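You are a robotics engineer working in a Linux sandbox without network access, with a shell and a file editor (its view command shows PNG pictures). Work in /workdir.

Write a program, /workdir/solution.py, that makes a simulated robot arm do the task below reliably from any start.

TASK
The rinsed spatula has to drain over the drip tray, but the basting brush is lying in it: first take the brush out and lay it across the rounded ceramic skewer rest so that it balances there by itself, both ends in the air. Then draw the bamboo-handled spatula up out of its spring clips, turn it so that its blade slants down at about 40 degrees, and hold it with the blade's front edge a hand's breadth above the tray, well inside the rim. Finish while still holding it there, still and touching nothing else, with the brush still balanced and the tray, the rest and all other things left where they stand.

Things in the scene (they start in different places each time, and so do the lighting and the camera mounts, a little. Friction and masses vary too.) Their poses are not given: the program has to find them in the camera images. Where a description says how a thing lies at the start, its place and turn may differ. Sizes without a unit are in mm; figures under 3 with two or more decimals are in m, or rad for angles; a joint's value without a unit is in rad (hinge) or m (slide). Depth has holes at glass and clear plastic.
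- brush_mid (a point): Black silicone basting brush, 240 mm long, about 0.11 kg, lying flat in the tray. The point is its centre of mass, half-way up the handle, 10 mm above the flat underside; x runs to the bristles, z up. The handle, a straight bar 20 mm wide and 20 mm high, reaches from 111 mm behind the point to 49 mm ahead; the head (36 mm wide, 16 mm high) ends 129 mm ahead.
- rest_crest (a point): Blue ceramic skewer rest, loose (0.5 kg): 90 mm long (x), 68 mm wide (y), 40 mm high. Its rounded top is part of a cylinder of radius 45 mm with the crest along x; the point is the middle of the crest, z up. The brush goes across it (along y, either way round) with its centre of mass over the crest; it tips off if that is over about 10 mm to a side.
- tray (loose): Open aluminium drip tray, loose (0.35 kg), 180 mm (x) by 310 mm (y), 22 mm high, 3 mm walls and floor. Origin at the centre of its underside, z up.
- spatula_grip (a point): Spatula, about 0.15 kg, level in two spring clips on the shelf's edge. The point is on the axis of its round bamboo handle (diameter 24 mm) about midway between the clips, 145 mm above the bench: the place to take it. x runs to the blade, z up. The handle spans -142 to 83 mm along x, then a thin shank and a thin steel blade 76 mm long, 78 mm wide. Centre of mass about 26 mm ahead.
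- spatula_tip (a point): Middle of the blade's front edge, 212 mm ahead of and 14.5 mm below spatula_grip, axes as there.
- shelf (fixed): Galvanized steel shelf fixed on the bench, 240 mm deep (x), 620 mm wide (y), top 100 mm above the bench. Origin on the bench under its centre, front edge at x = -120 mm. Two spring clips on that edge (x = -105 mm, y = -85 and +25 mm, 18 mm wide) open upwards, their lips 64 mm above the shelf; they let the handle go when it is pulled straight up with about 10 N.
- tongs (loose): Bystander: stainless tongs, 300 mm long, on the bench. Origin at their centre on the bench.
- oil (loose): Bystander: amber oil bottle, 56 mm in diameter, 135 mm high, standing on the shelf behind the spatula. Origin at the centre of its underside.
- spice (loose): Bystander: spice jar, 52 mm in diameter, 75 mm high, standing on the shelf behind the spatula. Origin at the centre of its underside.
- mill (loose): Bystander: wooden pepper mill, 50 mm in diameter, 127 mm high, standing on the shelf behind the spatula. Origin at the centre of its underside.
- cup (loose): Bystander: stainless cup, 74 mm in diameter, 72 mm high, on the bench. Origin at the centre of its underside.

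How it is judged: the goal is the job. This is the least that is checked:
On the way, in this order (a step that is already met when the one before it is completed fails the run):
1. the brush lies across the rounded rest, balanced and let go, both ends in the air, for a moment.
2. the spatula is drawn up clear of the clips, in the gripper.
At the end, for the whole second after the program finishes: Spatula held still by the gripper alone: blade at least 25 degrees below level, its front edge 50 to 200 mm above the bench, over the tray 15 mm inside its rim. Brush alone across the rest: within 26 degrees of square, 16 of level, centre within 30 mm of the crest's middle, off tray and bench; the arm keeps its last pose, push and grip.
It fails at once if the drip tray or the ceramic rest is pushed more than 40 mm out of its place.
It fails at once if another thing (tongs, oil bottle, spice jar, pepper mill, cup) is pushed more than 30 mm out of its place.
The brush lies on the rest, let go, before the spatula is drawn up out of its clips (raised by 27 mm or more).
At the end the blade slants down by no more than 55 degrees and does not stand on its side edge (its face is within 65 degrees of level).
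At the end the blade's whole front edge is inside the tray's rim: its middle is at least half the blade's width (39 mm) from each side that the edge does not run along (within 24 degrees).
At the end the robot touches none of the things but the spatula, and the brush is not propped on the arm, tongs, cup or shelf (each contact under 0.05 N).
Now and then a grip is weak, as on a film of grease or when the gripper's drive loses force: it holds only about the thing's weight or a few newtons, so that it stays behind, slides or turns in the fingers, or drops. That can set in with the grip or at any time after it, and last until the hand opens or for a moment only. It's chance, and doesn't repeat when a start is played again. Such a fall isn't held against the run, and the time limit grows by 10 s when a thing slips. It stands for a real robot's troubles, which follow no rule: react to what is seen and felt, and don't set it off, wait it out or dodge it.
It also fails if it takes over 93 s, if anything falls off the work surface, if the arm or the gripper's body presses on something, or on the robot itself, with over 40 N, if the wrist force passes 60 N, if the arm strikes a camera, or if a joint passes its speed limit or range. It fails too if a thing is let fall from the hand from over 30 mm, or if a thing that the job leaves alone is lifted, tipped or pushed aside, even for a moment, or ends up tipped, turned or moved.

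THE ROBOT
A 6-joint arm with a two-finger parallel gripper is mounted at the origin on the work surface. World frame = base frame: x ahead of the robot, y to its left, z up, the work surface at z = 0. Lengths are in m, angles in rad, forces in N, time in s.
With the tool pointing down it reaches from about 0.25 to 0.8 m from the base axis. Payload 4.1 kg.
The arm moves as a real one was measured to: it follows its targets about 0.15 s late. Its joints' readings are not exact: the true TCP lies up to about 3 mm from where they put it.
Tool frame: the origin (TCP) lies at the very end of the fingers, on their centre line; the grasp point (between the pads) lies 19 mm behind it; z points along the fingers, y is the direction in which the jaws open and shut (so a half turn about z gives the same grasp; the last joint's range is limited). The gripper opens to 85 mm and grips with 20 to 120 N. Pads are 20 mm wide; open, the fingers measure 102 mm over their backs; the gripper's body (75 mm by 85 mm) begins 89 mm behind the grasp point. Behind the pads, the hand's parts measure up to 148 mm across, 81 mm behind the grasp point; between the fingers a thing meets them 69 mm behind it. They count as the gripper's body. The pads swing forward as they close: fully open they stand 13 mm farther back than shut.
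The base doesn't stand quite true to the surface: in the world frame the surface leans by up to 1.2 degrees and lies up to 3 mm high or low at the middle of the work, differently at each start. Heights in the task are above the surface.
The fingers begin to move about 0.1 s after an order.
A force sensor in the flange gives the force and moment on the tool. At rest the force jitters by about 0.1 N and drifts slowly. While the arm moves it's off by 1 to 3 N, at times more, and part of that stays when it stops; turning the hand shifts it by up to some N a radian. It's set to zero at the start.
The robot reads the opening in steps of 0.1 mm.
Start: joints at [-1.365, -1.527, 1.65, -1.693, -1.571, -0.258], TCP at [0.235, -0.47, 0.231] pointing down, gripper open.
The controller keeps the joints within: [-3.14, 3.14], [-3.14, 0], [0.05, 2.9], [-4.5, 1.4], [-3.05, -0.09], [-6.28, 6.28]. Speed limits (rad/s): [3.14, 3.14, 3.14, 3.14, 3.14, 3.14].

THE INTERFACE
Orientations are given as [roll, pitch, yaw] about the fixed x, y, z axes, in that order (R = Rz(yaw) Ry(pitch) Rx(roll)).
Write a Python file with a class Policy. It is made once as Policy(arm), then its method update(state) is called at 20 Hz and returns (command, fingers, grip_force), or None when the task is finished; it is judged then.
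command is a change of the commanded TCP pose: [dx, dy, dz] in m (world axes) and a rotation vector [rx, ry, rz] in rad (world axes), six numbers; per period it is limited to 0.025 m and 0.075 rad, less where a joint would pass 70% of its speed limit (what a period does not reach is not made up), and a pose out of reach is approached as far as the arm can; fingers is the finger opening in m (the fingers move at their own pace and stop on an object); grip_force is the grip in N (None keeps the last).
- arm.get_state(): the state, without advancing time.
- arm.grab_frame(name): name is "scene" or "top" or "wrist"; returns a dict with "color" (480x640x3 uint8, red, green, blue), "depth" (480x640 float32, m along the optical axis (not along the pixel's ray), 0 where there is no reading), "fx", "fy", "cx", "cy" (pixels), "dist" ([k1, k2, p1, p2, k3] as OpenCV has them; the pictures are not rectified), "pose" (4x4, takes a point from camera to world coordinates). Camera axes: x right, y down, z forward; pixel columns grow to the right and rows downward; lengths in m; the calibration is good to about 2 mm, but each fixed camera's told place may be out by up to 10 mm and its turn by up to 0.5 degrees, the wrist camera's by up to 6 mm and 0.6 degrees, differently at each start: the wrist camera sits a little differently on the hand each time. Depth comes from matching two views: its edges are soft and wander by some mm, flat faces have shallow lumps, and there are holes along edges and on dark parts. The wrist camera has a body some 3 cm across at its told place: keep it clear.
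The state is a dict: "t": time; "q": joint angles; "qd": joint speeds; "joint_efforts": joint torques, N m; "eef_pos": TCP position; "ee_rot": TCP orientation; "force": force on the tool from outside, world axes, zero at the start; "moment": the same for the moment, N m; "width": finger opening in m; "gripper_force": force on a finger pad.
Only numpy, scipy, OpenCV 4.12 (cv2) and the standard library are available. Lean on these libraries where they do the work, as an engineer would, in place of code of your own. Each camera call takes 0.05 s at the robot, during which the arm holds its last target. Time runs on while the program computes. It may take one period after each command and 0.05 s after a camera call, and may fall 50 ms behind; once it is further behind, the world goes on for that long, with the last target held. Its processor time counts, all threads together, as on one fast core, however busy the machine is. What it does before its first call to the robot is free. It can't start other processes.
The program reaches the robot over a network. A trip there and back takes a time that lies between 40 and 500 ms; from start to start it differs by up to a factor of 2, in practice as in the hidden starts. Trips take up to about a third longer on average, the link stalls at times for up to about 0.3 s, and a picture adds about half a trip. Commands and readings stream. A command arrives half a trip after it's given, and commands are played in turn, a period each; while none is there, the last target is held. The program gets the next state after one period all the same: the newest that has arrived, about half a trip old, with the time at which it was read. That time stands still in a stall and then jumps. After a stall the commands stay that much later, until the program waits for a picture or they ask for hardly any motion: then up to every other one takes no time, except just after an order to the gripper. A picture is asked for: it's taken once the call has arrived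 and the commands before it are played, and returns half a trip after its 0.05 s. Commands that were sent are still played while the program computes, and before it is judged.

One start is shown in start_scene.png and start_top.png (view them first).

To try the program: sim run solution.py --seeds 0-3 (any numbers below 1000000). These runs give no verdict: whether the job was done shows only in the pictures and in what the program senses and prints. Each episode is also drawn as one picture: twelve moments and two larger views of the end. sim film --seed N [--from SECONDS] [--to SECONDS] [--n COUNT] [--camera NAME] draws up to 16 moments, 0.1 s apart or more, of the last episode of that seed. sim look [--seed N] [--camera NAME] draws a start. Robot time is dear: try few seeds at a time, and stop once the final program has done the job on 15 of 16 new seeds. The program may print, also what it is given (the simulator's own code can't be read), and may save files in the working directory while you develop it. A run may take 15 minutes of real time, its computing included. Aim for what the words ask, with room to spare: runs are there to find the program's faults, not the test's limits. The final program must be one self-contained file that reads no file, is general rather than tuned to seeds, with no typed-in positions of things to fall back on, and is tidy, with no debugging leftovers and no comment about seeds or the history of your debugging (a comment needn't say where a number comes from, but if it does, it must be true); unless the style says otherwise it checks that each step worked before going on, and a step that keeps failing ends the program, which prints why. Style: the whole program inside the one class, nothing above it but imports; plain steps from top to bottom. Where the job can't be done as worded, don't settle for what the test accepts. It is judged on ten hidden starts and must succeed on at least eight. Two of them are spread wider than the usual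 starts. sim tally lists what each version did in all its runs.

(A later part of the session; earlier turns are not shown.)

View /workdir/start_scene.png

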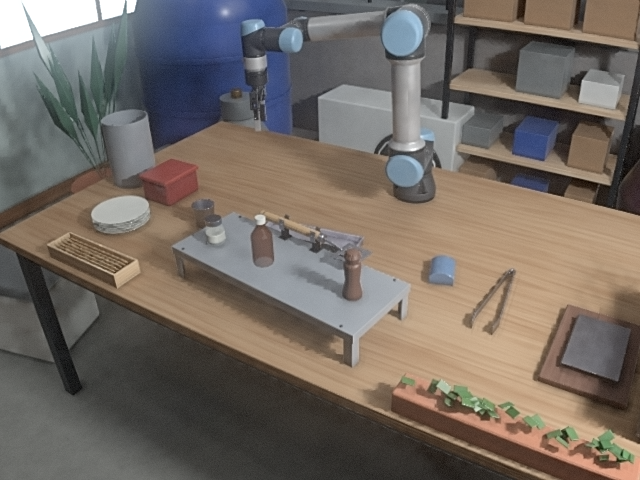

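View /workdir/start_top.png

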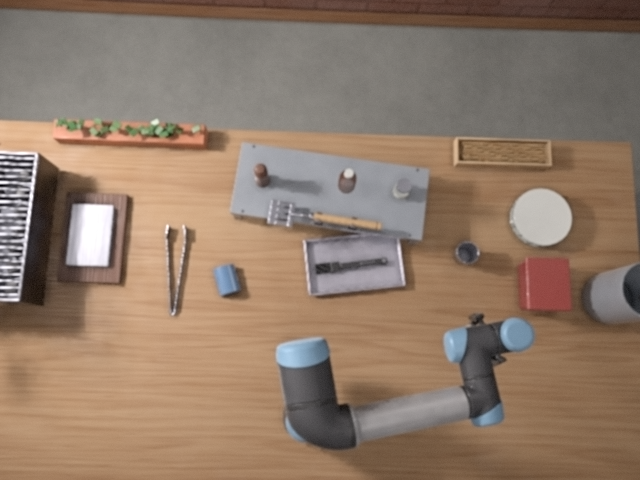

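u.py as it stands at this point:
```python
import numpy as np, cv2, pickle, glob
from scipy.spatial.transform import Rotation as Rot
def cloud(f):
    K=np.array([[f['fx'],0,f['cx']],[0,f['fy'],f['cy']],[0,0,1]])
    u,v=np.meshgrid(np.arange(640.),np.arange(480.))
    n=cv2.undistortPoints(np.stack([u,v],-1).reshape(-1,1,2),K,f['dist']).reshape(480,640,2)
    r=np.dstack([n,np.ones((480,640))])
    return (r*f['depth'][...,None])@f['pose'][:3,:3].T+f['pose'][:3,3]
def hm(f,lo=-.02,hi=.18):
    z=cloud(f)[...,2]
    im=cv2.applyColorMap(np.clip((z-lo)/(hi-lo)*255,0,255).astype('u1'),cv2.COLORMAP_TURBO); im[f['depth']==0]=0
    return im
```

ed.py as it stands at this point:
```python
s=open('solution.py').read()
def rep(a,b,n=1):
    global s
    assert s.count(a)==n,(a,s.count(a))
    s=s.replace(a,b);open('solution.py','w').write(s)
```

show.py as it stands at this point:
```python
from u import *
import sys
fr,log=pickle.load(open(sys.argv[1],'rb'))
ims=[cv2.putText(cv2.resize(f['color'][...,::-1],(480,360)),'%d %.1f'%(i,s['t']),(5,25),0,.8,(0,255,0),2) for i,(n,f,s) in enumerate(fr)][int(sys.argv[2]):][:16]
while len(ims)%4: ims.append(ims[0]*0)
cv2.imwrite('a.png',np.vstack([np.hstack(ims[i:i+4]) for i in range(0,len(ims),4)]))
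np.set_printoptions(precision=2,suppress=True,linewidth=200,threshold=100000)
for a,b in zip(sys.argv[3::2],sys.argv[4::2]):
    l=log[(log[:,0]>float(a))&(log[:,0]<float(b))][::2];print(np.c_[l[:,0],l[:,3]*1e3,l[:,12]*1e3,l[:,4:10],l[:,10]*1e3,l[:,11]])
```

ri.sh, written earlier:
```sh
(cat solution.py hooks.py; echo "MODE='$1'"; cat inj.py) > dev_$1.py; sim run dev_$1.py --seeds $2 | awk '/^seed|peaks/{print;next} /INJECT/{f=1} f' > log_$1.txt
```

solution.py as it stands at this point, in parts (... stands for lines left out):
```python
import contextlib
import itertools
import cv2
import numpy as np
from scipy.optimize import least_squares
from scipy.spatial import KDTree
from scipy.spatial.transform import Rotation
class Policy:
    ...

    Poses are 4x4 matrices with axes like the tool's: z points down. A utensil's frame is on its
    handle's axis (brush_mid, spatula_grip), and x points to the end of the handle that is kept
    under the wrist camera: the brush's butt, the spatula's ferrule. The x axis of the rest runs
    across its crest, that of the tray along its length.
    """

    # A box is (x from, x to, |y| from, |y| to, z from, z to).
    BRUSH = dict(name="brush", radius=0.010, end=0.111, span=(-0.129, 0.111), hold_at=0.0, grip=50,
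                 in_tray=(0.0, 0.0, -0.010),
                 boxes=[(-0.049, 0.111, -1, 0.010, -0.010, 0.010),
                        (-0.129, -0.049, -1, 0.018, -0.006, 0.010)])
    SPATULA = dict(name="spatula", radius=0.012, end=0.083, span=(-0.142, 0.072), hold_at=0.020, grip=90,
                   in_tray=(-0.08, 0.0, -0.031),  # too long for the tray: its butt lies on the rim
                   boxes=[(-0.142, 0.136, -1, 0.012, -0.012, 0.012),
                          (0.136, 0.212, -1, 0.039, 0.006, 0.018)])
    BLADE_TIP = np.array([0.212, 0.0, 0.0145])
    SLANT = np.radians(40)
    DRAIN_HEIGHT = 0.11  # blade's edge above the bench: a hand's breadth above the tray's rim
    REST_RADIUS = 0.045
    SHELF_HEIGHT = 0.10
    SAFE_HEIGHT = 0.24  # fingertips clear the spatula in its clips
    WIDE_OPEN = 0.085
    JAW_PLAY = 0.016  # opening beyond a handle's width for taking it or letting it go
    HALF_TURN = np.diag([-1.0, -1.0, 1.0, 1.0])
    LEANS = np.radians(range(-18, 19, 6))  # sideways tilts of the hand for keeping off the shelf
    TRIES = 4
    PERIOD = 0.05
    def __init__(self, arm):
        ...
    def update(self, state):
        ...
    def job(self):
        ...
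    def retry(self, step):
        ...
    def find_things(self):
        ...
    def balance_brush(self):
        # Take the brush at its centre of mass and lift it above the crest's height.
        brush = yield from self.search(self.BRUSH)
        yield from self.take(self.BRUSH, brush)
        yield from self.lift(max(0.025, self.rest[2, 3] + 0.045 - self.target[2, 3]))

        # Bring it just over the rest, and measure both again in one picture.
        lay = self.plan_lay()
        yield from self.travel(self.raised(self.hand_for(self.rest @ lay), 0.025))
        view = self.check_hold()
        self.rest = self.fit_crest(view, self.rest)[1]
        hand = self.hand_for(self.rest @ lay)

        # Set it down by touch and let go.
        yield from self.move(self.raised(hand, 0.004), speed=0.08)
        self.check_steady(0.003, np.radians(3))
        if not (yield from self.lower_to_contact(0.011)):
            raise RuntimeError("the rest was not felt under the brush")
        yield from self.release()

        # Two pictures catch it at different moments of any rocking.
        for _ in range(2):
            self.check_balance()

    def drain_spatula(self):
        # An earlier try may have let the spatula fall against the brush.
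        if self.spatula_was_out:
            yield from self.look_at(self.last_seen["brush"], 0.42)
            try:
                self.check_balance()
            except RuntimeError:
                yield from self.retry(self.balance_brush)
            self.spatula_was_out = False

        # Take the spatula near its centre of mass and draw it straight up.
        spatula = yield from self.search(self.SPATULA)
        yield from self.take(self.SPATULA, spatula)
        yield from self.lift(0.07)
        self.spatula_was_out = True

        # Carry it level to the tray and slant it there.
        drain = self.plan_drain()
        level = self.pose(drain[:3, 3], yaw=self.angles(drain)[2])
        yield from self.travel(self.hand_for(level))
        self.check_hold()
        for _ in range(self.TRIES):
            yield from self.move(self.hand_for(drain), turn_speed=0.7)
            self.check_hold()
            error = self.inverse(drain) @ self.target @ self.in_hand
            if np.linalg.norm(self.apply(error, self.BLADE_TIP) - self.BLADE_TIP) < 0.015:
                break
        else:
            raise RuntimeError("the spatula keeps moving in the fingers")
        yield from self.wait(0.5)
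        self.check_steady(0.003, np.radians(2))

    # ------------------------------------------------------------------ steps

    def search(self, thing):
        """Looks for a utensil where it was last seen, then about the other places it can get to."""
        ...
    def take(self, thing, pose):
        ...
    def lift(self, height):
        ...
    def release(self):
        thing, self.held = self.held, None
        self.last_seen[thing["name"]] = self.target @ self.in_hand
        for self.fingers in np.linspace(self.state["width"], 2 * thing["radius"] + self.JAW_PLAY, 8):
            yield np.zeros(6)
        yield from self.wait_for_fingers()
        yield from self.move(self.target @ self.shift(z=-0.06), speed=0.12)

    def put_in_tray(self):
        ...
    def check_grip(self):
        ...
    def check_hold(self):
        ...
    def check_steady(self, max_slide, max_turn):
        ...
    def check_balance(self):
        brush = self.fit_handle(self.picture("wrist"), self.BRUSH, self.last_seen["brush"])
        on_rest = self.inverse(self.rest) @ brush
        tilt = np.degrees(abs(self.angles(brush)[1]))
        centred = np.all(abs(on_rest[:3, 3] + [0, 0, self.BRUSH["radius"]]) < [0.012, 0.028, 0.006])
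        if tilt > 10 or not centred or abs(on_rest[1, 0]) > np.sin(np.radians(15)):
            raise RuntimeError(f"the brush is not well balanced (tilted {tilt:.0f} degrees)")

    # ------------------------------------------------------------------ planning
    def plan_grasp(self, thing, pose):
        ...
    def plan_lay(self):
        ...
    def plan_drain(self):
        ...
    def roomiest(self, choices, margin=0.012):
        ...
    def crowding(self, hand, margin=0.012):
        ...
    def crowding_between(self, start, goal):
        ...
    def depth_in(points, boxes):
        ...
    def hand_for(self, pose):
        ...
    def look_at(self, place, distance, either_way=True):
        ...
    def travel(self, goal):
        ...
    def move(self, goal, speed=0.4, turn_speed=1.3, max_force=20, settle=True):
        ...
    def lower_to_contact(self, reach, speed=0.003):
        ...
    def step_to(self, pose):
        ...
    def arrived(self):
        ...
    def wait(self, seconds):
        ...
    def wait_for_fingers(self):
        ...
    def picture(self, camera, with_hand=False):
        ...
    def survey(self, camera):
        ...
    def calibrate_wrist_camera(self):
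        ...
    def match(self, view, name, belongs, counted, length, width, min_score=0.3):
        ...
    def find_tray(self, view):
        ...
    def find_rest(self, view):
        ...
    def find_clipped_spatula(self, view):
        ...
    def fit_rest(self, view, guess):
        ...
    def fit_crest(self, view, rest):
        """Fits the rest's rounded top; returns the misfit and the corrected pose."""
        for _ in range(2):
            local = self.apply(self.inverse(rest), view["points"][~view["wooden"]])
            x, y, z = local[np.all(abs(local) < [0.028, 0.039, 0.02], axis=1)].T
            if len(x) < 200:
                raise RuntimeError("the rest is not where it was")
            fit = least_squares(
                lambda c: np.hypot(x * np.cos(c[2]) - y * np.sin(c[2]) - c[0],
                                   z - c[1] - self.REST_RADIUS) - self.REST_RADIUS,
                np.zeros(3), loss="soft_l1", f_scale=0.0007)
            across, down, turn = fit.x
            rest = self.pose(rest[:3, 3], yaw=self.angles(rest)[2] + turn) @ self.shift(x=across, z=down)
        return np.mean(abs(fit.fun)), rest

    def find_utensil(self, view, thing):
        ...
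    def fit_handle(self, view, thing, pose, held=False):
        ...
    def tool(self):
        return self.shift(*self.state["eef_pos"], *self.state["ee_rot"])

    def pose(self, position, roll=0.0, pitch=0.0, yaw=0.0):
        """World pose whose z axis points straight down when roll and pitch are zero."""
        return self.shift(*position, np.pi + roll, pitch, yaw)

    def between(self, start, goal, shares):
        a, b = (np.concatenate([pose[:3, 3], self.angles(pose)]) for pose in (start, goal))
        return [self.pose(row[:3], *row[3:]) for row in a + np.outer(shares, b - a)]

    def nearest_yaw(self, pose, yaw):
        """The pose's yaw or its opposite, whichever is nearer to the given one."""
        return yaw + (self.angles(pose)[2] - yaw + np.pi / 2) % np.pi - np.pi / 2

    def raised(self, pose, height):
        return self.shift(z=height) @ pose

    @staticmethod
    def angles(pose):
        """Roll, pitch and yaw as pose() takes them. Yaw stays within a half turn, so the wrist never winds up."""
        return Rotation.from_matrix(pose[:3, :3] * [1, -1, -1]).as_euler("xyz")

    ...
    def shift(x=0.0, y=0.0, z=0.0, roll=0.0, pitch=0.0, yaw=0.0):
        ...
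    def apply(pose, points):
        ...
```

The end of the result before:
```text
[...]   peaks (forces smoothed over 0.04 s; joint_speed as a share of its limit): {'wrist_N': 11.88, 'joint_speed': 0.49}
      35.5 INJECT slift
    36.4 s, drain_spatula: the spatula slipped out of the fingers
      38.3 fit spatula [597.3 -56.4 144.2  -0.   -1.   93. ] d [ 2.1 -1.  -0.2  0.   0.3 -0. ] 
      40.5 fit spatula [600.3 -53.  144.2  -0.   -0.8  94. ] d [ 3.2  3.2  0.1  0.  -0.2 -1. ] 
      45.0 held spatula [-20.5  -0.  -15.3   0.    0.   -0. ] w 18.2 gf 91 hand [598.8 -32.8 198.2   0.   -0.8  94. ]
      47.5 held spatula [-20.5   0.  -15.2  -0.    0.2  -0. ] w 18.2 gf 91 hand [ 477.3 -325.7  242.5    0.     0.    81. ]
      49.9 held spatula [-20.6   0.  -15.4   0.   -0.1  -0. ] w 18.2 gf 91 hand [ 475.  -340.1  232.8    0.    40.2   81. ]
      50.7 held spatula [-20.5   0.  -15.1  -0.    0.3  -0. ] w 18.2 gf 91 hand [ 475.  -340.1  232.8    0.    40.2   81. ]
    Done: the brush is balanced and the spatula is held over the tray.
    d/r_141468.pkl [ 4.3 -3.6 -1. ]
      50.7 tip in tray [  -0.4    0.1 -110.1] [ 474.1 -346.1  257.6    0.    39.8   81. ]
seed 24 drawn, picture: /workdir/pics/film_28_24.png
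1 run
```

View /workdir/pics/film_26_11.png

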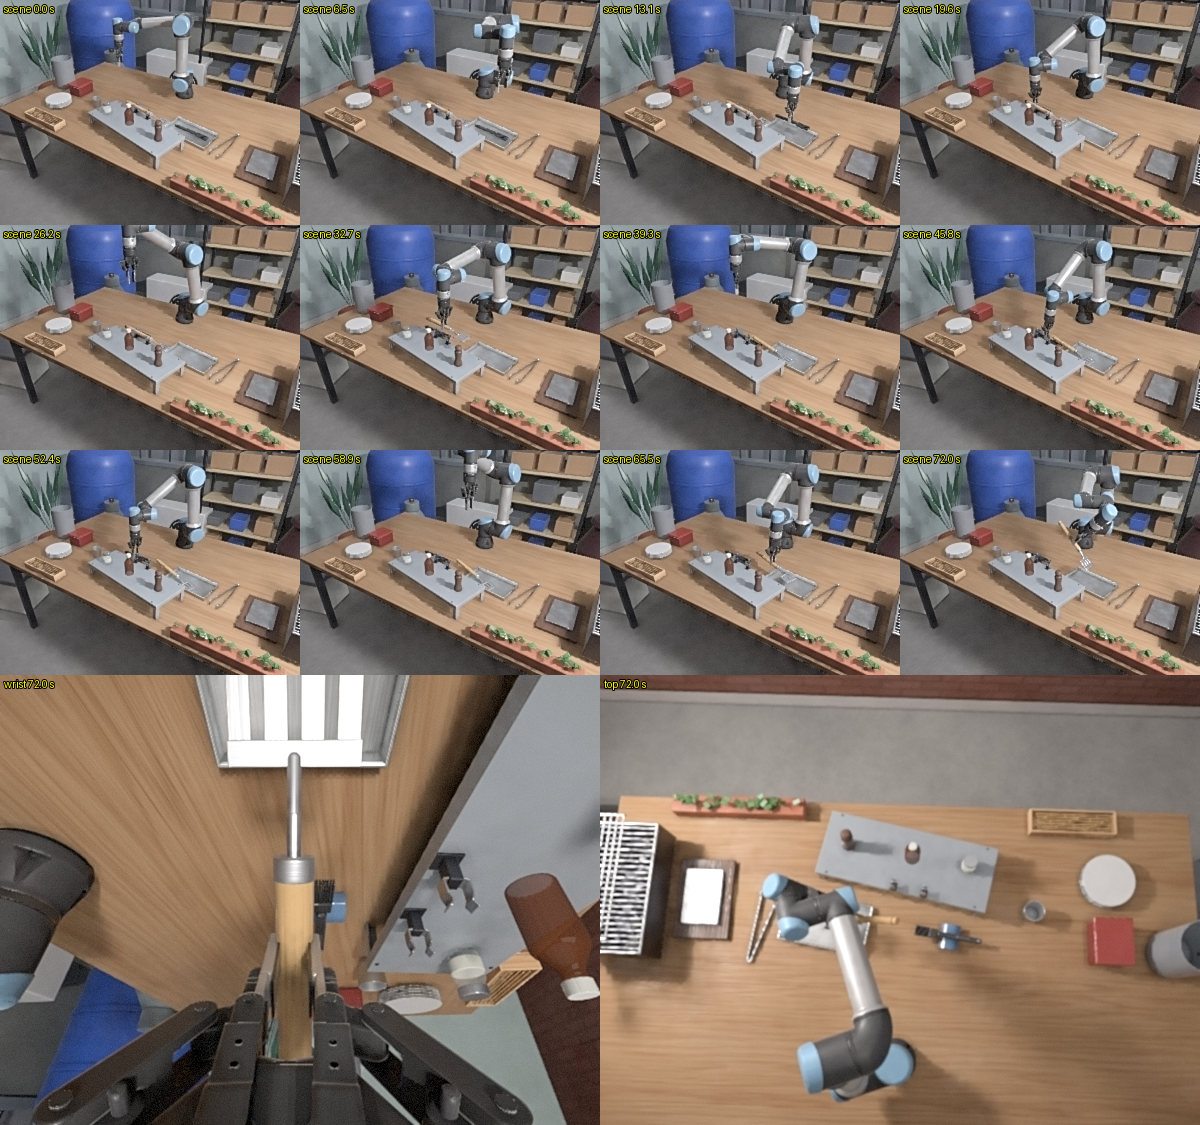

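```bash
cd /workdir; python3 - <<'E'
from u import *
fr,l=pickle.load(open('d/r_204823.pkl','rb'));d=np.linalg.norm(l[8:,4:7]-l[:-8,4:7],axis=1);print([(round(float(a),1),int(b)) for a,b in zip(l[8:,0][d>6][::2],d[d>6][::2])])
from ed import rep
rep('''        for self.fingers in np.linspace(self.state["width"], 2 * thing["radius"] + self.JAW_PLAY, 8):
''','''        for opening in np.linspace(self.state["width"], 2 * thing["radius"] + self.JAW_PLAY, 8):
            self.fingers = opening
''')
rep('''        for _ in range(2):
            self.check_balance()
''','''        tilt = max(self.check_balance(), self.check_balance())
        print(f"{self.state['t']:.1f} s: the brush balances within {tilt:.0f} degrees of level")
''')
rep('''(tilted {tilt:.0f} degrees)")
''','''(tilted {tilt:.0f} degrees)")
        return tilt
''')
rep('''        self.check_steady(0.003, np.radians(2))
''','''        self.check_steady(0.003, np.radians(2))
        spatula = self.tool() @ self.in_hand
        slant = np.degrees(self.angles(spatula)[1])
        height = 1000 * (self.apply(spatula, self.BLADE_TIP)[2] - self.tray[2, 3])
        print(f"{self.state['t']:.1f} s: the blade slants {slant:.0f} degrees, {height:.0f} mm above the tray's floor")
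''')
rep('''    # A box is (x from''','''    # radius: half the handle's thickness; end: x of the handle's watched end; span: the stretch
    # matched by colour; hold_at: x of the grip; in_tray: where it can be laid down, in the tray's frame.
    # A box is (x from''')
E
sed -n 1,260p solution.py; awk 'length>120' solution.py; wc -l solution.py
```

```text
[(14.2, 6), (14.3, 6), (14.4, 6), (14.5, 6), (14.9, 7), (15.0, 8), (15.1, 7), (15.2, 7), (46.7, 7), (47.1, 6), (48.2, 33), (48.6, 30), (55.8, 7), (55.9, 9), (56.0, 11), (56.1, 8)]
import contextlib
import itertools

import cv2
import numpy as np
from scipy.optimize import least_squares
from scipy.spatial import KDTree
from scipy.spatial.transform import Rotation


class Policy:
    """Balances the brush on the rest, then holds the spatula slanted over the tray.

    Poses are 4x4 matrices with axes like the tool's: z points down. A utensil's frame is on its
    handle's axis (brush_mid, spatula_grip), and x points to the end of the handle that is kept
    under the wrist camera: the brush's butt, the spatula's ferrule. The x axis of the rest runs
    across its crest, that of the tray along its length.
    """

    # radius: half the handle's thickness; end: x of the handle's watched end; span: the stretch
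    # matched by colour; hold_at: x of the grip; in_tray: where it can be laid down, in the tray's frame.
    # A box is (x from, x to, |y| from, |y| to, z from, z to).
    BRUSH = dict(name="brush", radius=0.010, end=0.111, span=(-0.129, 0.111), hold_at=0.0, grip=50,
                 in_tray=(0.0, 0.0, -0.010),
                 boxes=[(-0.049, 0.111, -1, 0.010, -0.010, 0.010),
                        (-0.129, -0.049, -1, 0.018, -0.006, 0.010)])
    SPATULA = dict(name="spatula", radius=0.012, end=0.083, span=(-0.142, 0.072), hold_at=0.020, grip=90,
                   in_tray=(-0.08, 0.0, -0.031),  # too long for the tray: its butt lies on the rim
                   boxes=[(-0.142, 0.136, -1, 0.012, -0.012, 0.012),
                          (0.136, 0.212, -1, 0.039, 0.006, 0.018)])
    BLADE_TIP = np.array([0.212, 0.0, 0.0145])
    SLANT = np.radians(40)
    DRAIN_HEIGHT = 0.11  # blade's edge above the bench: a hand's breadth above the tray's rim
    REST_RADIUS = 0.045
    SHELF_HEIGHT = 0.10
    SAFE_HEIGHT = 0.24  # fingertips clear the spatula in its clips
    WIDE_OPEN = 0.085
    JAW_PLAY = 0.016  # opening beyond a handle's width for taking it or letting it go
    HALF_TURN = np.diag([-1.0, -1.0, 1.0, 1.0])
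    LEANS = np.radians(range(-18, 19, 6))  # sideways tilts of the hand for keeping off the shelf
    TRIES = 4
    PERIOD = 0.05

    def __init__(self, arm):
        self.arm = arm
        self.rays = {}
        self.mount_error = np.zeros(3)
        self.obstacles = np.empty((0, 3))
        self.fingers, self.grip = self.WIDE_OPEN, 40
        self.held = self.in_hand = None
        self.spatula_was_out = False
        self.script = self.job()

    def update(self, state):
        self.state = state
        try:
            return next(self.script), self.fingers, self.grip
        except StopIteration:
            print("Done: the brush is balanced and the spatula is held over the tray.")
        except RuntimeError as reason:
            print(f"Stopped: {reason}.")
        return None

    # ------------------------------------------------------------------ the job

    def job(self):
        self.target = self.tool()
        self.calibrate_wrist_camera()
        yield from self.retry(self.find_things)
        yield from self.retry(self.balance_brush)
        yield from self.retry(self.drain_spatula)

    def retry(self, step):
        for _ in range(self.TRIES):
            try:
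                if self.held:
                    yield from self.put_in_tray()
                return (yield from step())
            except RuntimeError as reason:
                print(f"{self.state['t']:.1f} s, {step.__name__}: {reason}")
        raise RuntimeError(f"{step.__name__} failed {self.TRIES} times")

    def find_things(self):
        # Rough places from the top camera.
        view = self.survey("top")
        self.rest = self.find_rest(view)
        self.tray = self.find_tray(view)
        self.spatula = self.find_clipped_spatula(view)

        # Exact places from the wrist camera.
        yield from self.look_at(self.rest, 0.40)
        view = self.survey("wrist")
        self.rest = self.fit_rest(view, self.find_rest(view))
        yield from self.look_at(self.tray, 0.50)
        self.tray = self.find_tray(self.survey("wrist"))
        self.last_seen = {"brush": self.tray, "spatula": self.spatula}

    def balance_brush(self):
        # Take the brush at its centre of mass and lift it above the crest's height.
        brush = yield from self.search(self.BRUSH)
        yield from self.take(self.BRUSH, brush)
        yield from self.lift(max(0.025, self.rest[2, 3] + 0.045 - self.target[2, 3]))

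        # Bring it just over the rest, and measure both again in one picture.
        lay = self.plan_lay()
        yield from self.travel(self.raised(self.hand_for(self.rest @ lay), 0.025))
        view = self.check_hold()
        self.rest = self.fit_crest(view, self.rest)[1]
        hand = self.hand_for(self.rest @ lay)

        # Set it down by touch and let go.
        yield from self.move(self.raised(hand, 0.004), speed=0.08)
        self.check_steady(0.003, np.radians(3))
        if not (yield from self.lower_to_contact(0.011)):
            raise RuntimeError("the rest was not felt under the brush")
        yield from self.release()

        # Two pictures catch it at different moments of any rocking.
        tilt = max(self.check_balance(), self.check_balance())
        print(f"{self.state['t']:.1f} s: the brush balances within {tilt:.0f} degrees of level")

    def drain_spatula(self):
        # An earlier try may have let the spatula fall against the brush.
        if self.spatula_was_out:
            yield from self.look_at(self.last_seen["brush"], 0.42)
            try:
                self.check_balance()
            except RuntimeError:
                yield from self.retry(self.balance_brush)
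            self.spatula_was_out = False

        # Take the spatula near its centre of mass and draw it straight up.
        spatula = yield from self.search(self.SPATULA)
        yield from self.take(self.SPATULA, spatula)
        yield from self.lift(0.07)
        self.spatula_was_out = True

        # Carry it level to the tray and slant it there.
        drain = self.plan_drain()
        level = self.pose(drain[:3, 3], yaw=self.angles(drain)[2])
        yield from self.travel(self.hand_for(level))
        self.check_hold()
        for _ in range(self.TRIES):
            yield from self.move(self.hand_for(drain), turn_speed=0.7)
            self.check_hold()
            error = self.inverse(drain) @ self.target @ self.in_hand
            if np.linalg.norm(self.apply(error, self.BLADE_TIP) - self.BLADE_TIP) < 0.015:
                break
        else:
            raise RuntimeError("the spatula keeps moving in the fingers")
        yield from self.wait(0.5)
        self.check_steady(0.003, np.radians(2))
        spatula = self.tool() @ self.in_hand
        slant = np.degrees(self.angles(spatula)[1])
        height = 1000 * (self.apply(spatula, self.BLADE_TIP)[2] - self.tray[2, 3])
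        print(f"{self.state['t']:.1f} s: the blade slants {slant:.0f} degrees, {height:.0f} mm above the tray's floor")

    # ------------------------------------------------------------------ steps

    def search(self, thing):
        """Looks for a utensil where it was last seen, then about the other places it can get to."""
        last = self.last_seen[thing["name"]]
        for place, distance in ((last, 0.50), (self.tray, 0.62), (self.spatula, 0.55), (self.rest, 0.58)):
            yield from self.look_at(place, distance, either_way=place is not last)
            try:
                return self.find_utensil(self.survey("wrist"), thing)
            except RuntimeError as reason:
                print(f"{self.state['t']:.1f} s, search: {reason}")
        raise RuntimeError(f"the {thing['name']} is nowhere to be seen")

    def take(self, thing, pose):
        """Approaches a handle, corrects the aim from close by and closes on it."""
        self.fingers = 2 * thing["radius"] + self.JAW_PLAY
        back = self.shift(z=-0.05)
        yield from self.travel(self.plan_grasp(thing, pose) @ back)
        pose = self.fit_handle(self.survey("wrist"), thing, pose)
        self.last_seen[thing["name"]] = pose
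        grasp = self.plan_grasp(thing, pose)
        yield from self.move(grasp @ self.shift(z=-0.03), speed=0.15, settle=False)
        yield from self.move(grasp, speed=0.05, max_force=12)
        self.fingers, self.grip = 0.0, thing["grip"]
        yield from self.wait_for_fingers()
        self.held, self.in_hand = thing, self.inverse(grasp) @ pose
        self.in_hand[1, 3] = 0.0
        if not thing["radius"] < self.state["width"] < 2 * thing["radius"] + 0.005:
            yield from self.release()
            raise RuntimeError(f"the fingers missed the {thing['name']}'s handle")

    def lift(self, height):
        """Draws the held utensil up, leaning as the hand leans, and checks that it came along."""
        roll, _, yaw = self.angles(self.target)
        goal = self.target.copy()
        goal[:3, 3] -= height * self.pose(np.zeros(3), roll, 0, yaw)[:3, 2]
        yield from self.move(goal, speed=0.08, max_force=35)
        self.check_hold()

    def release(self):
        thing, self.held = self.held, None
        self.last_seen[thing["name"]] = self.target @ self.in_hand
        for opening in np.linspace(self.state["width"], 2 * thing["radius"] + self.JAW_PLAY, 8):
            self.fingers = opening
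            yield np.zeros(6)
        yield from self.wait_for_fingers()
        yield from self.move(self.target @ self.shift(z=-0.06), speed=0.12)

    def put_in_tray(self):
        """Lays down what a failed try left in the fingers, so that it can be gripped afresh."""
        yaw = self.nearest_yaw(self.tray, self.angles(self.target)[2])
        lying = self.pose(self.tray[:3, 3], yaw=yaw) @ self.shift(*self.held["in_tray"])
        hand = self.roomiest([(0.1 * abs(y), self.hand_for(lying @ self.shift(y=y))) for y in (0, -0.03, 0.03)])

        # Come down in stages, levelling it each time as far as the hand can tilt.
        for height in (max(0.05, self.target[2, 3] - hand[2, 3]), 0.04, 0.006):
            pitch = np.clip(self.angles(self.hand_for(lying))[1], -0.8, 0.8)
            goal = self.raised(self.pose(hand[:3, 3], 0, pitch, yaw), height)
            if height >= 0.05:
                yield from self.travel(goal)
            else:
                yield from self.move(goal, speed=0.03 + 3 * height, max_force=10)
            with contextlib.suppress(RuntimeError):
                self.check_hold()
            if not self.held:
                return
        yield from self.lower_to_contact(0.006)
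        yield from self.release()

    # ------------------------------------------------------------------ checks

    def check_grip(self):
        if self.held and self.state["width"] < self.held["radius"]:
            name, self.held = self.held["name"], None
            below = self.tool()
            below[2, 3] = min(below[2, 3], self.last_seen[name][2, 3])
            self.last_seen[name] = below
            raise RuntimeError(f"the {name} slipped out of the fingers")

    def check_hold(self):
        """Measures how the utensil sits in the fingers; returns the picture used."""
        view = self.picture("wrist")
        self.check_grip()
        pose = self.fit_handle(view, self.held, view["tool"] @ self.in_hand, held=True)
        self.in_hand = self.inverse(view["tool"]) @ pose
        end_in_view = self.in_hand[0, 3] + self.held["end"] < 0.133
        if self.in_hand[0, 0] < np.cos(0.5) or not end_in_view:
            raise RuntimeError(f"the {self.held['name']} has turned or slid too far in the fingers")
        return view

    def check_steady(self, max_slide, max_turn):
        before = self.in_hand
        self.check_hold()
        change = self.inverse(before) @ self.in_hand
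        if np.linalg.norm(change[:3, 3]) > max_slide or change[0, 0] < np.cos(max_turn):
            raise RuntimeError(f"the {self.held['name']} is sliding in the fingers")

    def check_balance(self):
        brush = self.fit_handle(self.picture("wrist"), self.BRUSH, self.last_seen["brush"])
        on_rest = self.inverse(self.rest) @ brush
        tilt = np.degrees(abs(self.angles(brush)[1]))
        centred = np.all(abs(on_rest[:3, 3] + [0, 0, self.BRUSH["radius"]]) < [0.012, 0.028, 0.006])
        if tilt > 10 or not centred or abs(on_rest[1, 0]) > np.sin(np.radians(15)):
681 solution.py
```

```bash
cd /workdir; python3 show.py d/r_204823.pkl 2 47.2 49.2;python3 show.py d/r_207696.pkl 2 31.8 33.2
```

```text
[[ 47.23 124.83 124.88   1.4   -2.28   2.09   0.    -0.02   0.01  22.27  23.71]
 [ 47.33 124.85 126.63   0.86  -2.44   2.04   0.01  -0.01  -0.    22.27  23.71]
 [ 47.42 124.83 130.03   0.93  -2.09   2.1    0.01  -0.01   0.01  22.27  23.71]
 [ 47.52 124.86 134.91   1.3   -2.42   1.76   0.01  -0.05   0.02  22.27  23.7 ]
 [ 47.62 125.01 141.04   1.91  -2.35  -1.62   0.    -0.21   0.04  22.27  24.88]
 [ 47.73 126.36 148.1    2.31  -2.78  -2.47   0.03  -0.37   0.02  22.14  24.89]
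 [ 47.83 129.3  155.74   2.07  -2.6   -2.68   0.02  -0.41   0.01  22.14  24.9 ]
 [ 47.92 133.32 163.58   2.6   -2.11  -2.6    0.02  -0.37   0.02  22.01  24.91]
 [ 48.02 139.45 171.22   2.3   -2.16  -3.6    0.02  -0.32   0.01  21.75  24.92]
 [ 48.12 146.3  178.28   0.93  -2.61   6.88  -0.01   0.04   0.01  20.7   23.94]
 [ 48.23 155.97 181.48   0.85  -2.6    2.72  -0.02   0.05  -0.03   3.54   0.68]
 [ 48.33 161.65 186.94   1.23  -2.18  -1.39  -0.    -0.    -0.02   0.     0.  ]
 [ 48.42 168.45 202.86   1.21  -2.    -0.82  -0.01  -0.01  -0.02   0.     0.  ]
 [ 48.52 176.12 227.95   0.97  -2.54  -0.08   0.01  -0.01  -0.02   0.     0.  ]
 [ 48.62 180.52 260.19   1.05  -2.03  -1.21   0.02  -0.01  -0.02   0.     0.  ]
 [ 48.73 186.65 296.96   1.01  -2.3   -1.57   0.04   0.    -0.02   0.     0.  ]
 [ 48.82 198.96 335.29   1.22  -1.56  -1.52   0.04   0.    -0.01   0.     0.  ]
 [ 48.92 222.91 372.06   0.58  -2.27  -0.76   0.03   0.    -0.02   0.     0.  ]
 [ 49.02 252.8  404.3    0.59  -1.86  -0.78   0.01  -0.    -0.02   0.     0.  ]
 [ 49.12 287.82 429.39   0.98  -1.21  -1.2   -0.     0.    -0.01   0.     0.  ]]
[[ 31.84 128.71 134.04  -4.31  -6.1    0.21  -0.18   0.09  -0.28  23.71   2.95]
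 [ 31.94 128.93 138.93  -4.69  -5.99  -0.41  -0.18   0.04  -0.29  23.71   2.92]
 [ 32.04 130.29 145.06  -4.23  -5.74  -0.31  -0.19   0.03  -0.28  23.71   2.85]
 [ 32.14 133.13 152.12  -4.27  -5.92  -0.56  -0.17   0.06  -0.28  23.71   2.72]
 [ 32.24 137.44 159.76  -4.27  -6.62  -0.7   -0.18   0.08  -0.29  23.71   2.54]
 [ 32.34 143.08 167.6   -4.88  -6.47  -0.11  -0.18   0.12  -0.28  23.71   2.92]
 [ 32.44 149.75 175.24  -4.78  -5.81   0.39  -0.17   0.15  -0.27  23.06   2.88]
 [ 32.54 157.38 182.3   -4.39  -6.5    4.53  -0.17   0.15  -0.27  13.36   3.35]
 [ 32.64 164.88 183.68  -4.08  -5.66  -0.85  -0.17   0.15  -0.28   0.     0.  ]
 [ 32.74 172.45 194.61  -4.81  -5.84  -0.42  -0.17   0.13  -0.26   0.     0.  ]
 [ 32.84 178.91 215.57  -4.66  -5.29   0.75  -0.18   0.12  -0.27   0.     0.  ]
 [ 32.94 183.15 244.87  -4.48  -6.03  -1.53  -0.16   0.15  -0.28   0.     0.  ]
 [ 33.04 192.23 280.14  -4.58  -5.42  -0.76  -0.14   0.15  -0.27   0.     0.  ]
 [ 33.14 209.9  318.51  -4.84  -5.83  -1.77  -0.13   0.16  -0.27   0.     0.  ]]
```

```bash
cd /workdir; python3 - <<'E'
from ed import rep
rep('''    def between(self, start, goal, shares):
        a, b = (np.concatenate([pose[:3, 3], self.angles(pose)]) for pose in (start, goal))
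        return [self.pose(row[:3], *row[3:]) for row in a + np.outer(shares, b - a)]
''','''    def between(self, start, goal, shares):
        """Poses along a straight move. A large turn goes the way that leaves the last joint least wound up."""
        a, b = (np.concatenate([pose[:3, 3], self.angles(pose)]) for pose in (start, goal))
        change = b - a
        unwinding = self.state["q"][5] if np.cos(change[5]) < 0.5 else 0.0
        change[5] = np.unwrap([unwinding, change[5]])[1]
        return [self.pose(row[:3], *row[3:]) for row in a + np.outer(shares, change)]
''')
rep(" Yaw stays within a half turn, so the wrist never winds up.","")
rep("(max(0.05, self.target","(max(0.08, self.target");rep("if height >= 0.05:","if height >= 0.08:")
rep('''        back = self.shift(z=-0.05)
        yield from self.travel(self.plan_grasp(thing, pose) @ back)''','''        yield from self.travel(self.plan_grasp(thing, pose) @ self.shift(z=-0.05))''')
E
sim run solution.py --seeds 500-507
```

```text
seed 500: ran (40.92 s, 1.93 s of it while the program computed)
  peaks (forces smoothed over 0.04 s; joint_speed as a share of its limit): {'wrist_N': 9.51, 'joint_speed': 0.41}
  printed:
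    23.4 s: the brush balances within 1 degrees of level
    39.5 s: the blade slants 41 degrees, 109 mm above the tray's floor
    Done: the brush is balanced and the spatula is held over the tray.
seed 501: ran (41.34 s, 2.03 s of it while the program computed)
  peaks (forces smoothed over 0.04 s; joint_speed as a share of its limit): {'wrist_N': 8.44, 'joint_speed': 0.53}
  printed:
    23.9 s: the brush balances within 2 degrees of level
    39.9 s: the blade slants 40 degrees, 111 mm above the tray's floor
    Done: the brush is balanced and the spatula is held over the tray.
seed 502: ran (52.84 s, 2.36 s of it while the program computed)
  peaks (forces smoothed over 0.04 s; joint_speed as a share of its limit): {'wrist_N': 14.14, 'joint_speed': 0.5}
  printed:
    15.0 s, balance_brush: the brush slipped out of the fingers
    33.8 s: the brush balances within 2 degrees of level
    51.4 s: the blade slants 40 degrees, 110 mm above the tray's floor
    Done: the brush is balanced and the spatula is held over the tray.
seed 503: ran (39.84 s, 2.12 s of it while the program computed)
  peaks (forces smoothed over 0.04 s; joint_speed as a share of its limit): {'wrist_N': 11.37, 'joint_speed': 0.39}
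  printed:
    22.3 s: the brush balances within 0 degrees of level
    38.4 s: the blade slants 40 degrees, 110 mm above the tray's floor
    Done: the brush is balanced and the spatula is held over the tray.
seed 504: ran (42.14 s, 1.97 s of it while the program computed)
  peaks (forces smoothed over 0.04 s; joint_speed as a share of its limit): {'wrist_N': 9.53, 'joint_speed': 0.43}
  printed:
    23.8 s: the brush balances within 1 degrees of level
    40.8 s: the blade slants 40 degrees, 111 mm above the tray's floor
    Done: the brush is balanced and the spatula is held over the tray.
seed 505: ran (42.28 s, 1.93 s of it while the program computed)
  peaks (forces smoothed over 0.04 s; joint_speed as a share of its limit): {'wrist_N': 9.99, 'joint_speed': 0.49}
  printed:
    23.4 s: the brush balances within 1 degrees of level
    40.9 s: the blade slants 40 degrees, 110 mm above the tray's floor
    Done: the brush is balanced and the spatula is held over the tray.
seed 506: ran (44.58 s, 2.07 s of it while the program computed)
  peaks (forces smoothed over 0.04 s; joint_speed as a share of its limit): {'wrist_N': 11.11, 'joint_speed': 0.48}
  printed:
    25.1 s: the brush balances within 1 degrees of level
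    43.1 s: the blade slants 40 degrees, 110 mm above the tray's floor
    Done: the brush is balanced and the spatula is held over the tray.
seed 507: ran (45.84 s, 2.38 s of it while the program computed)
  peaks (forces smoothed over 0.04 s; joint_speed as a share of its limit): {'wrist_N': 8.52, 'joint_speed': 0.45}
  printed:
    21.5 s: the brush balances within 1 degrees of level
    31.1 s, drain_spatula: the spatula slipped out of the fingers
    44.4 s: the blade slants 40 degrees, 109 mm above the tray's floor
    Done: the brush is balanced and the spatula is held over the tray.
seed 500 drawn, picture: /workdir/pics/film_37_500.png
seed 501 drawn, picture: /workdir/pics/film_37_501.png
seed 502 drawn, picture: /workdir/pics/film_37_502.png
seed 503 drawn, picture: /workdir/pics/film_37_503.png
seed 504 drawn, picture: /workdir/pics/film_37_504.png
seed 505 drawn, picture: /workdir/pics/film_37_505.png
seed 506 drawn, picture: /workdir/pics/film_37_506.png
seed 507 drawn, picture: /workdir/pics/film_37_507.png
8 run
```

```bash
cd /workdir; sim run solution.py --seeds 508-515 | grep -v drawn; for s in $(seq 500 515); do cp $(sim look --seed $s --camera top | awk '{print $2}') d/top_$s.png; done
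python3 - <<'E'
from u import *
c=[]
for s in range(500,516):
    f=cv2.imread(glob.glob('pics/film_*_%d.png'%s)[0]);a=cv2.resize(cv2.imread('d/top_%d.png'%s),(600,450));b=f[675:,600:]
    c.append(cv2.putText(np.hstack([a[100:340,110:490],b[100:340,110:490],cv2.resize(f[450:675,900:],(320,240))[:,40:280]]),str(s),(5,230),0,.7,(0,255,0),2))
cv2.imwrite('a.png',np.vstack([np.hstack(c[i:i+2]) for i in range(0,16,2)]))
E
sim tally | tail -8
```

View /workdir/a.png

```text
seed 508: ran (43.59 s, 2.08 s of it while the program computed)
  peaks (forces smoothed over 0.04 s; joint_speed as a share of its limit): {'wrist_N': 16.67, 'joint_speed': 0.48}
  printed:
    24.5 s: the brush balances within 0 degrees of level
    42.1 s: the blade slants 40 degrees, 110 mm above the tray's floor
    Done: the brush is balanced and the spatula is held over the tray.
seed 509: ran (46.78 s, 2.25 s of it while the program computed)
  peaks (forces smoothed over 0.04 s; joint_speed as a share of its limit): {'wrist_N': 11.35, 'joint_speed': 0.4}
  printed:
    12.1 s, balance_brush: the brush slipped out of the fingers
    29.2 s: the brush balances within 2 degrees of level
    45.4 s: the blade slants 40 degrees, 109 mm above the tray's floor
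    Done: the brush is balanced and the spatula is held over the tray.
seed 510: ran (45.83 s, 2.07 s of it while the program computed)
  peaks (forces smoothed over 0.04 s; joint_speed as a share of its limit): {'wrist_N': 13.24, 'joint_speed': 0.49}
  printed:
    26.4 s: the brush balances within 2 degrees of level
    44.4 s: the blade slants 40 degrees, 110 mm above the tray's floor
    Done: the brush is balanced and the spatula is held over the tray.
seed 511: ran (42.51 s, 2.0 s of it while the program computed)
  peaks (forces smoothed over 0.04 s; joint_speed as a share of its limit): {'wrist_N': 14.1, 'joint_speed': 0.51}
  printed:
    24.4 s: the brush balances within 2 degrees of level
    41.1 s: the blade slants 40 degrees, 109 mm above the tray's floor
    Done: the brush is balanced and the spatula is held over the tray.
seed 512: ran (38.63 s, 1.93 s of it while the program computed)
  peaks (forces smoothed over 0.04 s; joint_speed as a share of its limit): {'wrist_N': 8.03, 'joint_speed': 0.4}
  printed:
    21.6 s: the brush balances within 4 degrees of level
    37.2 s: the blade slants 40 degrees, 110 mm above the tray's floor
    Done: the brush is balanced and the spatula is held over the tray.
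seed 513: ran (40.98 s, 1.98 s of it while the program computed)
  peaks (forces smoothed over 0.04 s; joint_speed as a share of its limit): {'wrist_N': 8.45, 'joint_speed': 0.5}
  printed:
    23.1 s: the brush balances within 1 degrees of level
    39.6 s: the blade slants 40 degrees, 110 mm above the tray's floor
    Done: the brush is balanced and the spatula is held over the tray.
seed 514: ran (44.51 s, 1.93 s of it while the program computed)
  peaks (forces smoothed over 0.04 s; joint_speed as a share of its limit): {'wrist_N': 14.0, 'joint_speed': 0.51}
  printed:
    25.3 s: the brush balances within 1 degrees of level
    43.1 s: the blade slants 40 degrees, 109 mm above the tray's floor
    Done: the brush is balanced and the spatula is held over the tray.
seed 515: ran (40.24 s, 1.63 s of it while the program computed)
  peaks (forces smoothed over 0.04 s; joint_speed as a share of its limit): {'wrist_N': 10.18, 'joint_speed': 0.58}
  printed:
    22.1 s: the brush balances within 3 degrees of level
    38.8 s: the blade slants 40 degrees, 109 mm above the tray's floor
    Done: the brush is balanced and the spatula is held over the tray.
8 run
version 6, dev_bmid.py: 1 runs, on seeds 8; peak wrist force 12 N, highest fall 28 mm, largest shift of a thing to be left alone 0 mm
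version 7, dev_stilt.py: 1 runs, on seeds 9; peak wrist force 11 N, highest fall 124 mm, largest shift of a thing to be left alone 0 mm
version 8, dev_putspatula.py: 1 runs, on seeds 10; peak wrist force 12 N, highest fall 1 mm, largest shift of a thing to be left alone 0 mm
version 9, dev_smid.py: 1 runs, on seeds 11; peak wrist force 10 N, highest fall 149 mm, largest shift of a thing to be left alone 0 mm
version 10, dev_brest.py: 1 runs, on seeds 33; peak wrist force 25 N, highest fall 10 mm, largest shift of a thing to be left alone 0 mm
version 11, dev_slift.py: 1 runs, on seeds 24; peak wrist force 12 N, highest fall 28 mm, largest shift of a thing to be left alone 0 mm
version 12, dev_putbrush.py: 1 runs, on seeds 12; peak wrist force 15 N, highest fall 0 mm, largest shift of a thing to be left alone 0 mm
version 13, solution.py as it stands: 16 runs, on seeds 500-515; peak wrist force 17 N, highest fall 0 mm, largest shift of a thing to be left alone 0 mm
```

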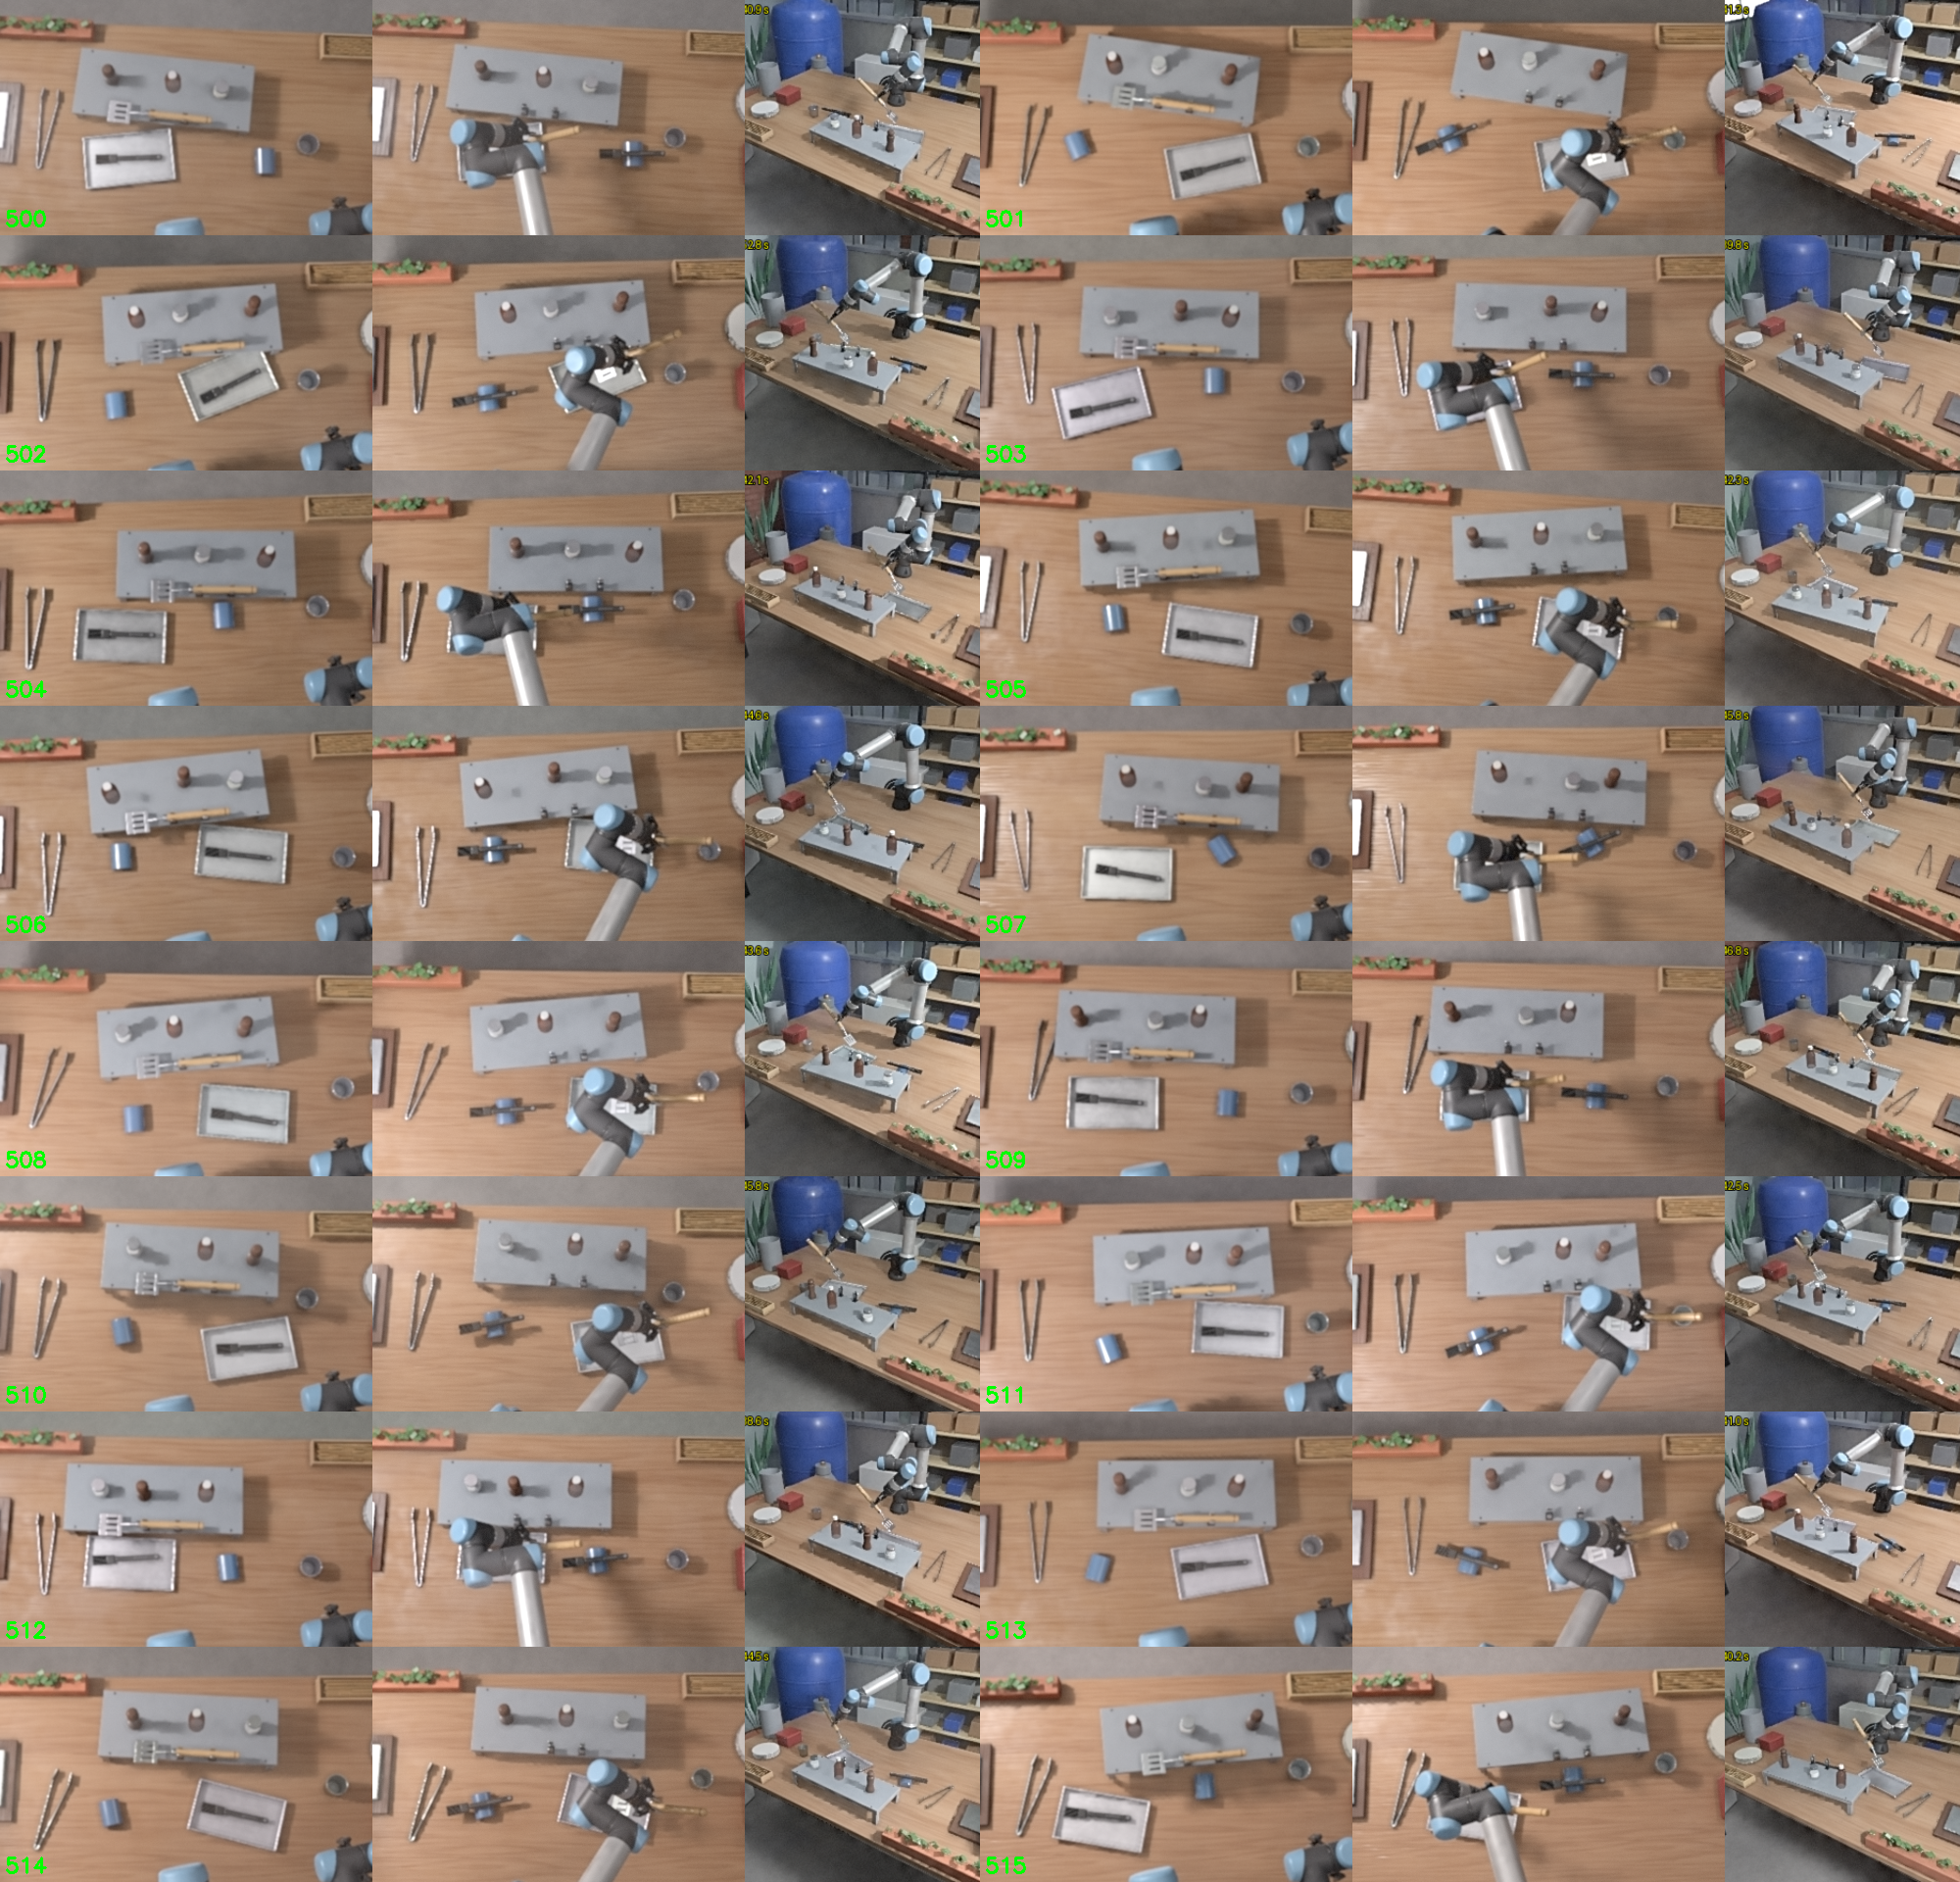

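```bash
cd /workdir; rm -rf d __pycache__ dev*.py hooks.py inj.py ri.sh log_*.txt an.py an2.py t.py off.py show.py sol_dbg.py ed.py u.py probe.py a.png b.png; ls; grep -nE '^[^ ]' solution.py; grep -niE 'seed|pickle|open\(|debug' solution.py; sim tally
```

```text
pics
solution.py
start_scene.png
start_top.png
1:import contextlib
2:import itertools
4:import cv2
5:import numpy as np
6:from scipy.optimize import least_squares
7:from scipy.spatial import KDTree
8:from scipy.spatial.transform import Rotation
11:class Policy:
versions 1-1: 6 runs
version 2, probe.py: 4 runs, on seeds 15,21,24,33; peak wrist force 2 N, highest fall 0 mm, largest shift of a thing to be left alone 0 mm
version 3, dev.py: 2 runs, on seeds 0-1; peak wrist force 61 N, highest fall 0 mm, largest shift of a thing to be left alone 0 mm
version 4, dev.py: 3 runs, on seeds 1,15,21; peak wrist force 22 N, highest fall 0 mm, largest shift of a thing to be left alone 0 mm
version 5, dev.py: 7 runs, on seeds 2-7,21; peak wrist force 15 N, highest fall 0 mm, largest shift of a thing to be left alone 0 mm
version 6, dev_bmid.py: 1 runs, on seeds 8; peak wrist force 12 N, highest fall 28 mm, largest shift of a thing to be left alone 0 mm
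version 7, dev_stilt.py: 1 runs, on seeds 9; peak wrist force 11 N, highest fall 124 mm, largest shift of a thing to be left alone 0 mm
version 8, dev_putspatula.py: 1 runs, on seeds 10; peak wrist force 12 N, highest fall 1 mm, largest shift of a thing to be left alone 0 mm
version 9, dev_smid.py: 1 runs, on seeds 11; peak wrist force 10 N, highest fall 149 mm, largest shift of a thing to be left alone 0 mm
version 10, dev_brest.py: 1 runs, on seeds 33; peak wrist force 25 N, highest fall 10 mm, largest shift of a thing to be left alone 0 mm
version 11, dev_slift.py: 1 runs, on seeds 24; peak wrist force 12 N, highest fall 28 mm, largest shift of a thing to be left alone 0 mm
version 12, dev_putbrush.py: 1 runs, on seeds 12; peak wrist force 15 N, highest fall 0 mm, largest shift of a thing to be left alone 0 mm
version 13, solution.py as it stands: 16 runs, on seeds 500-515; peak wrist force 17 N, highest fall 0 mm, largest shift of a thing to be left alone 0 mm
```

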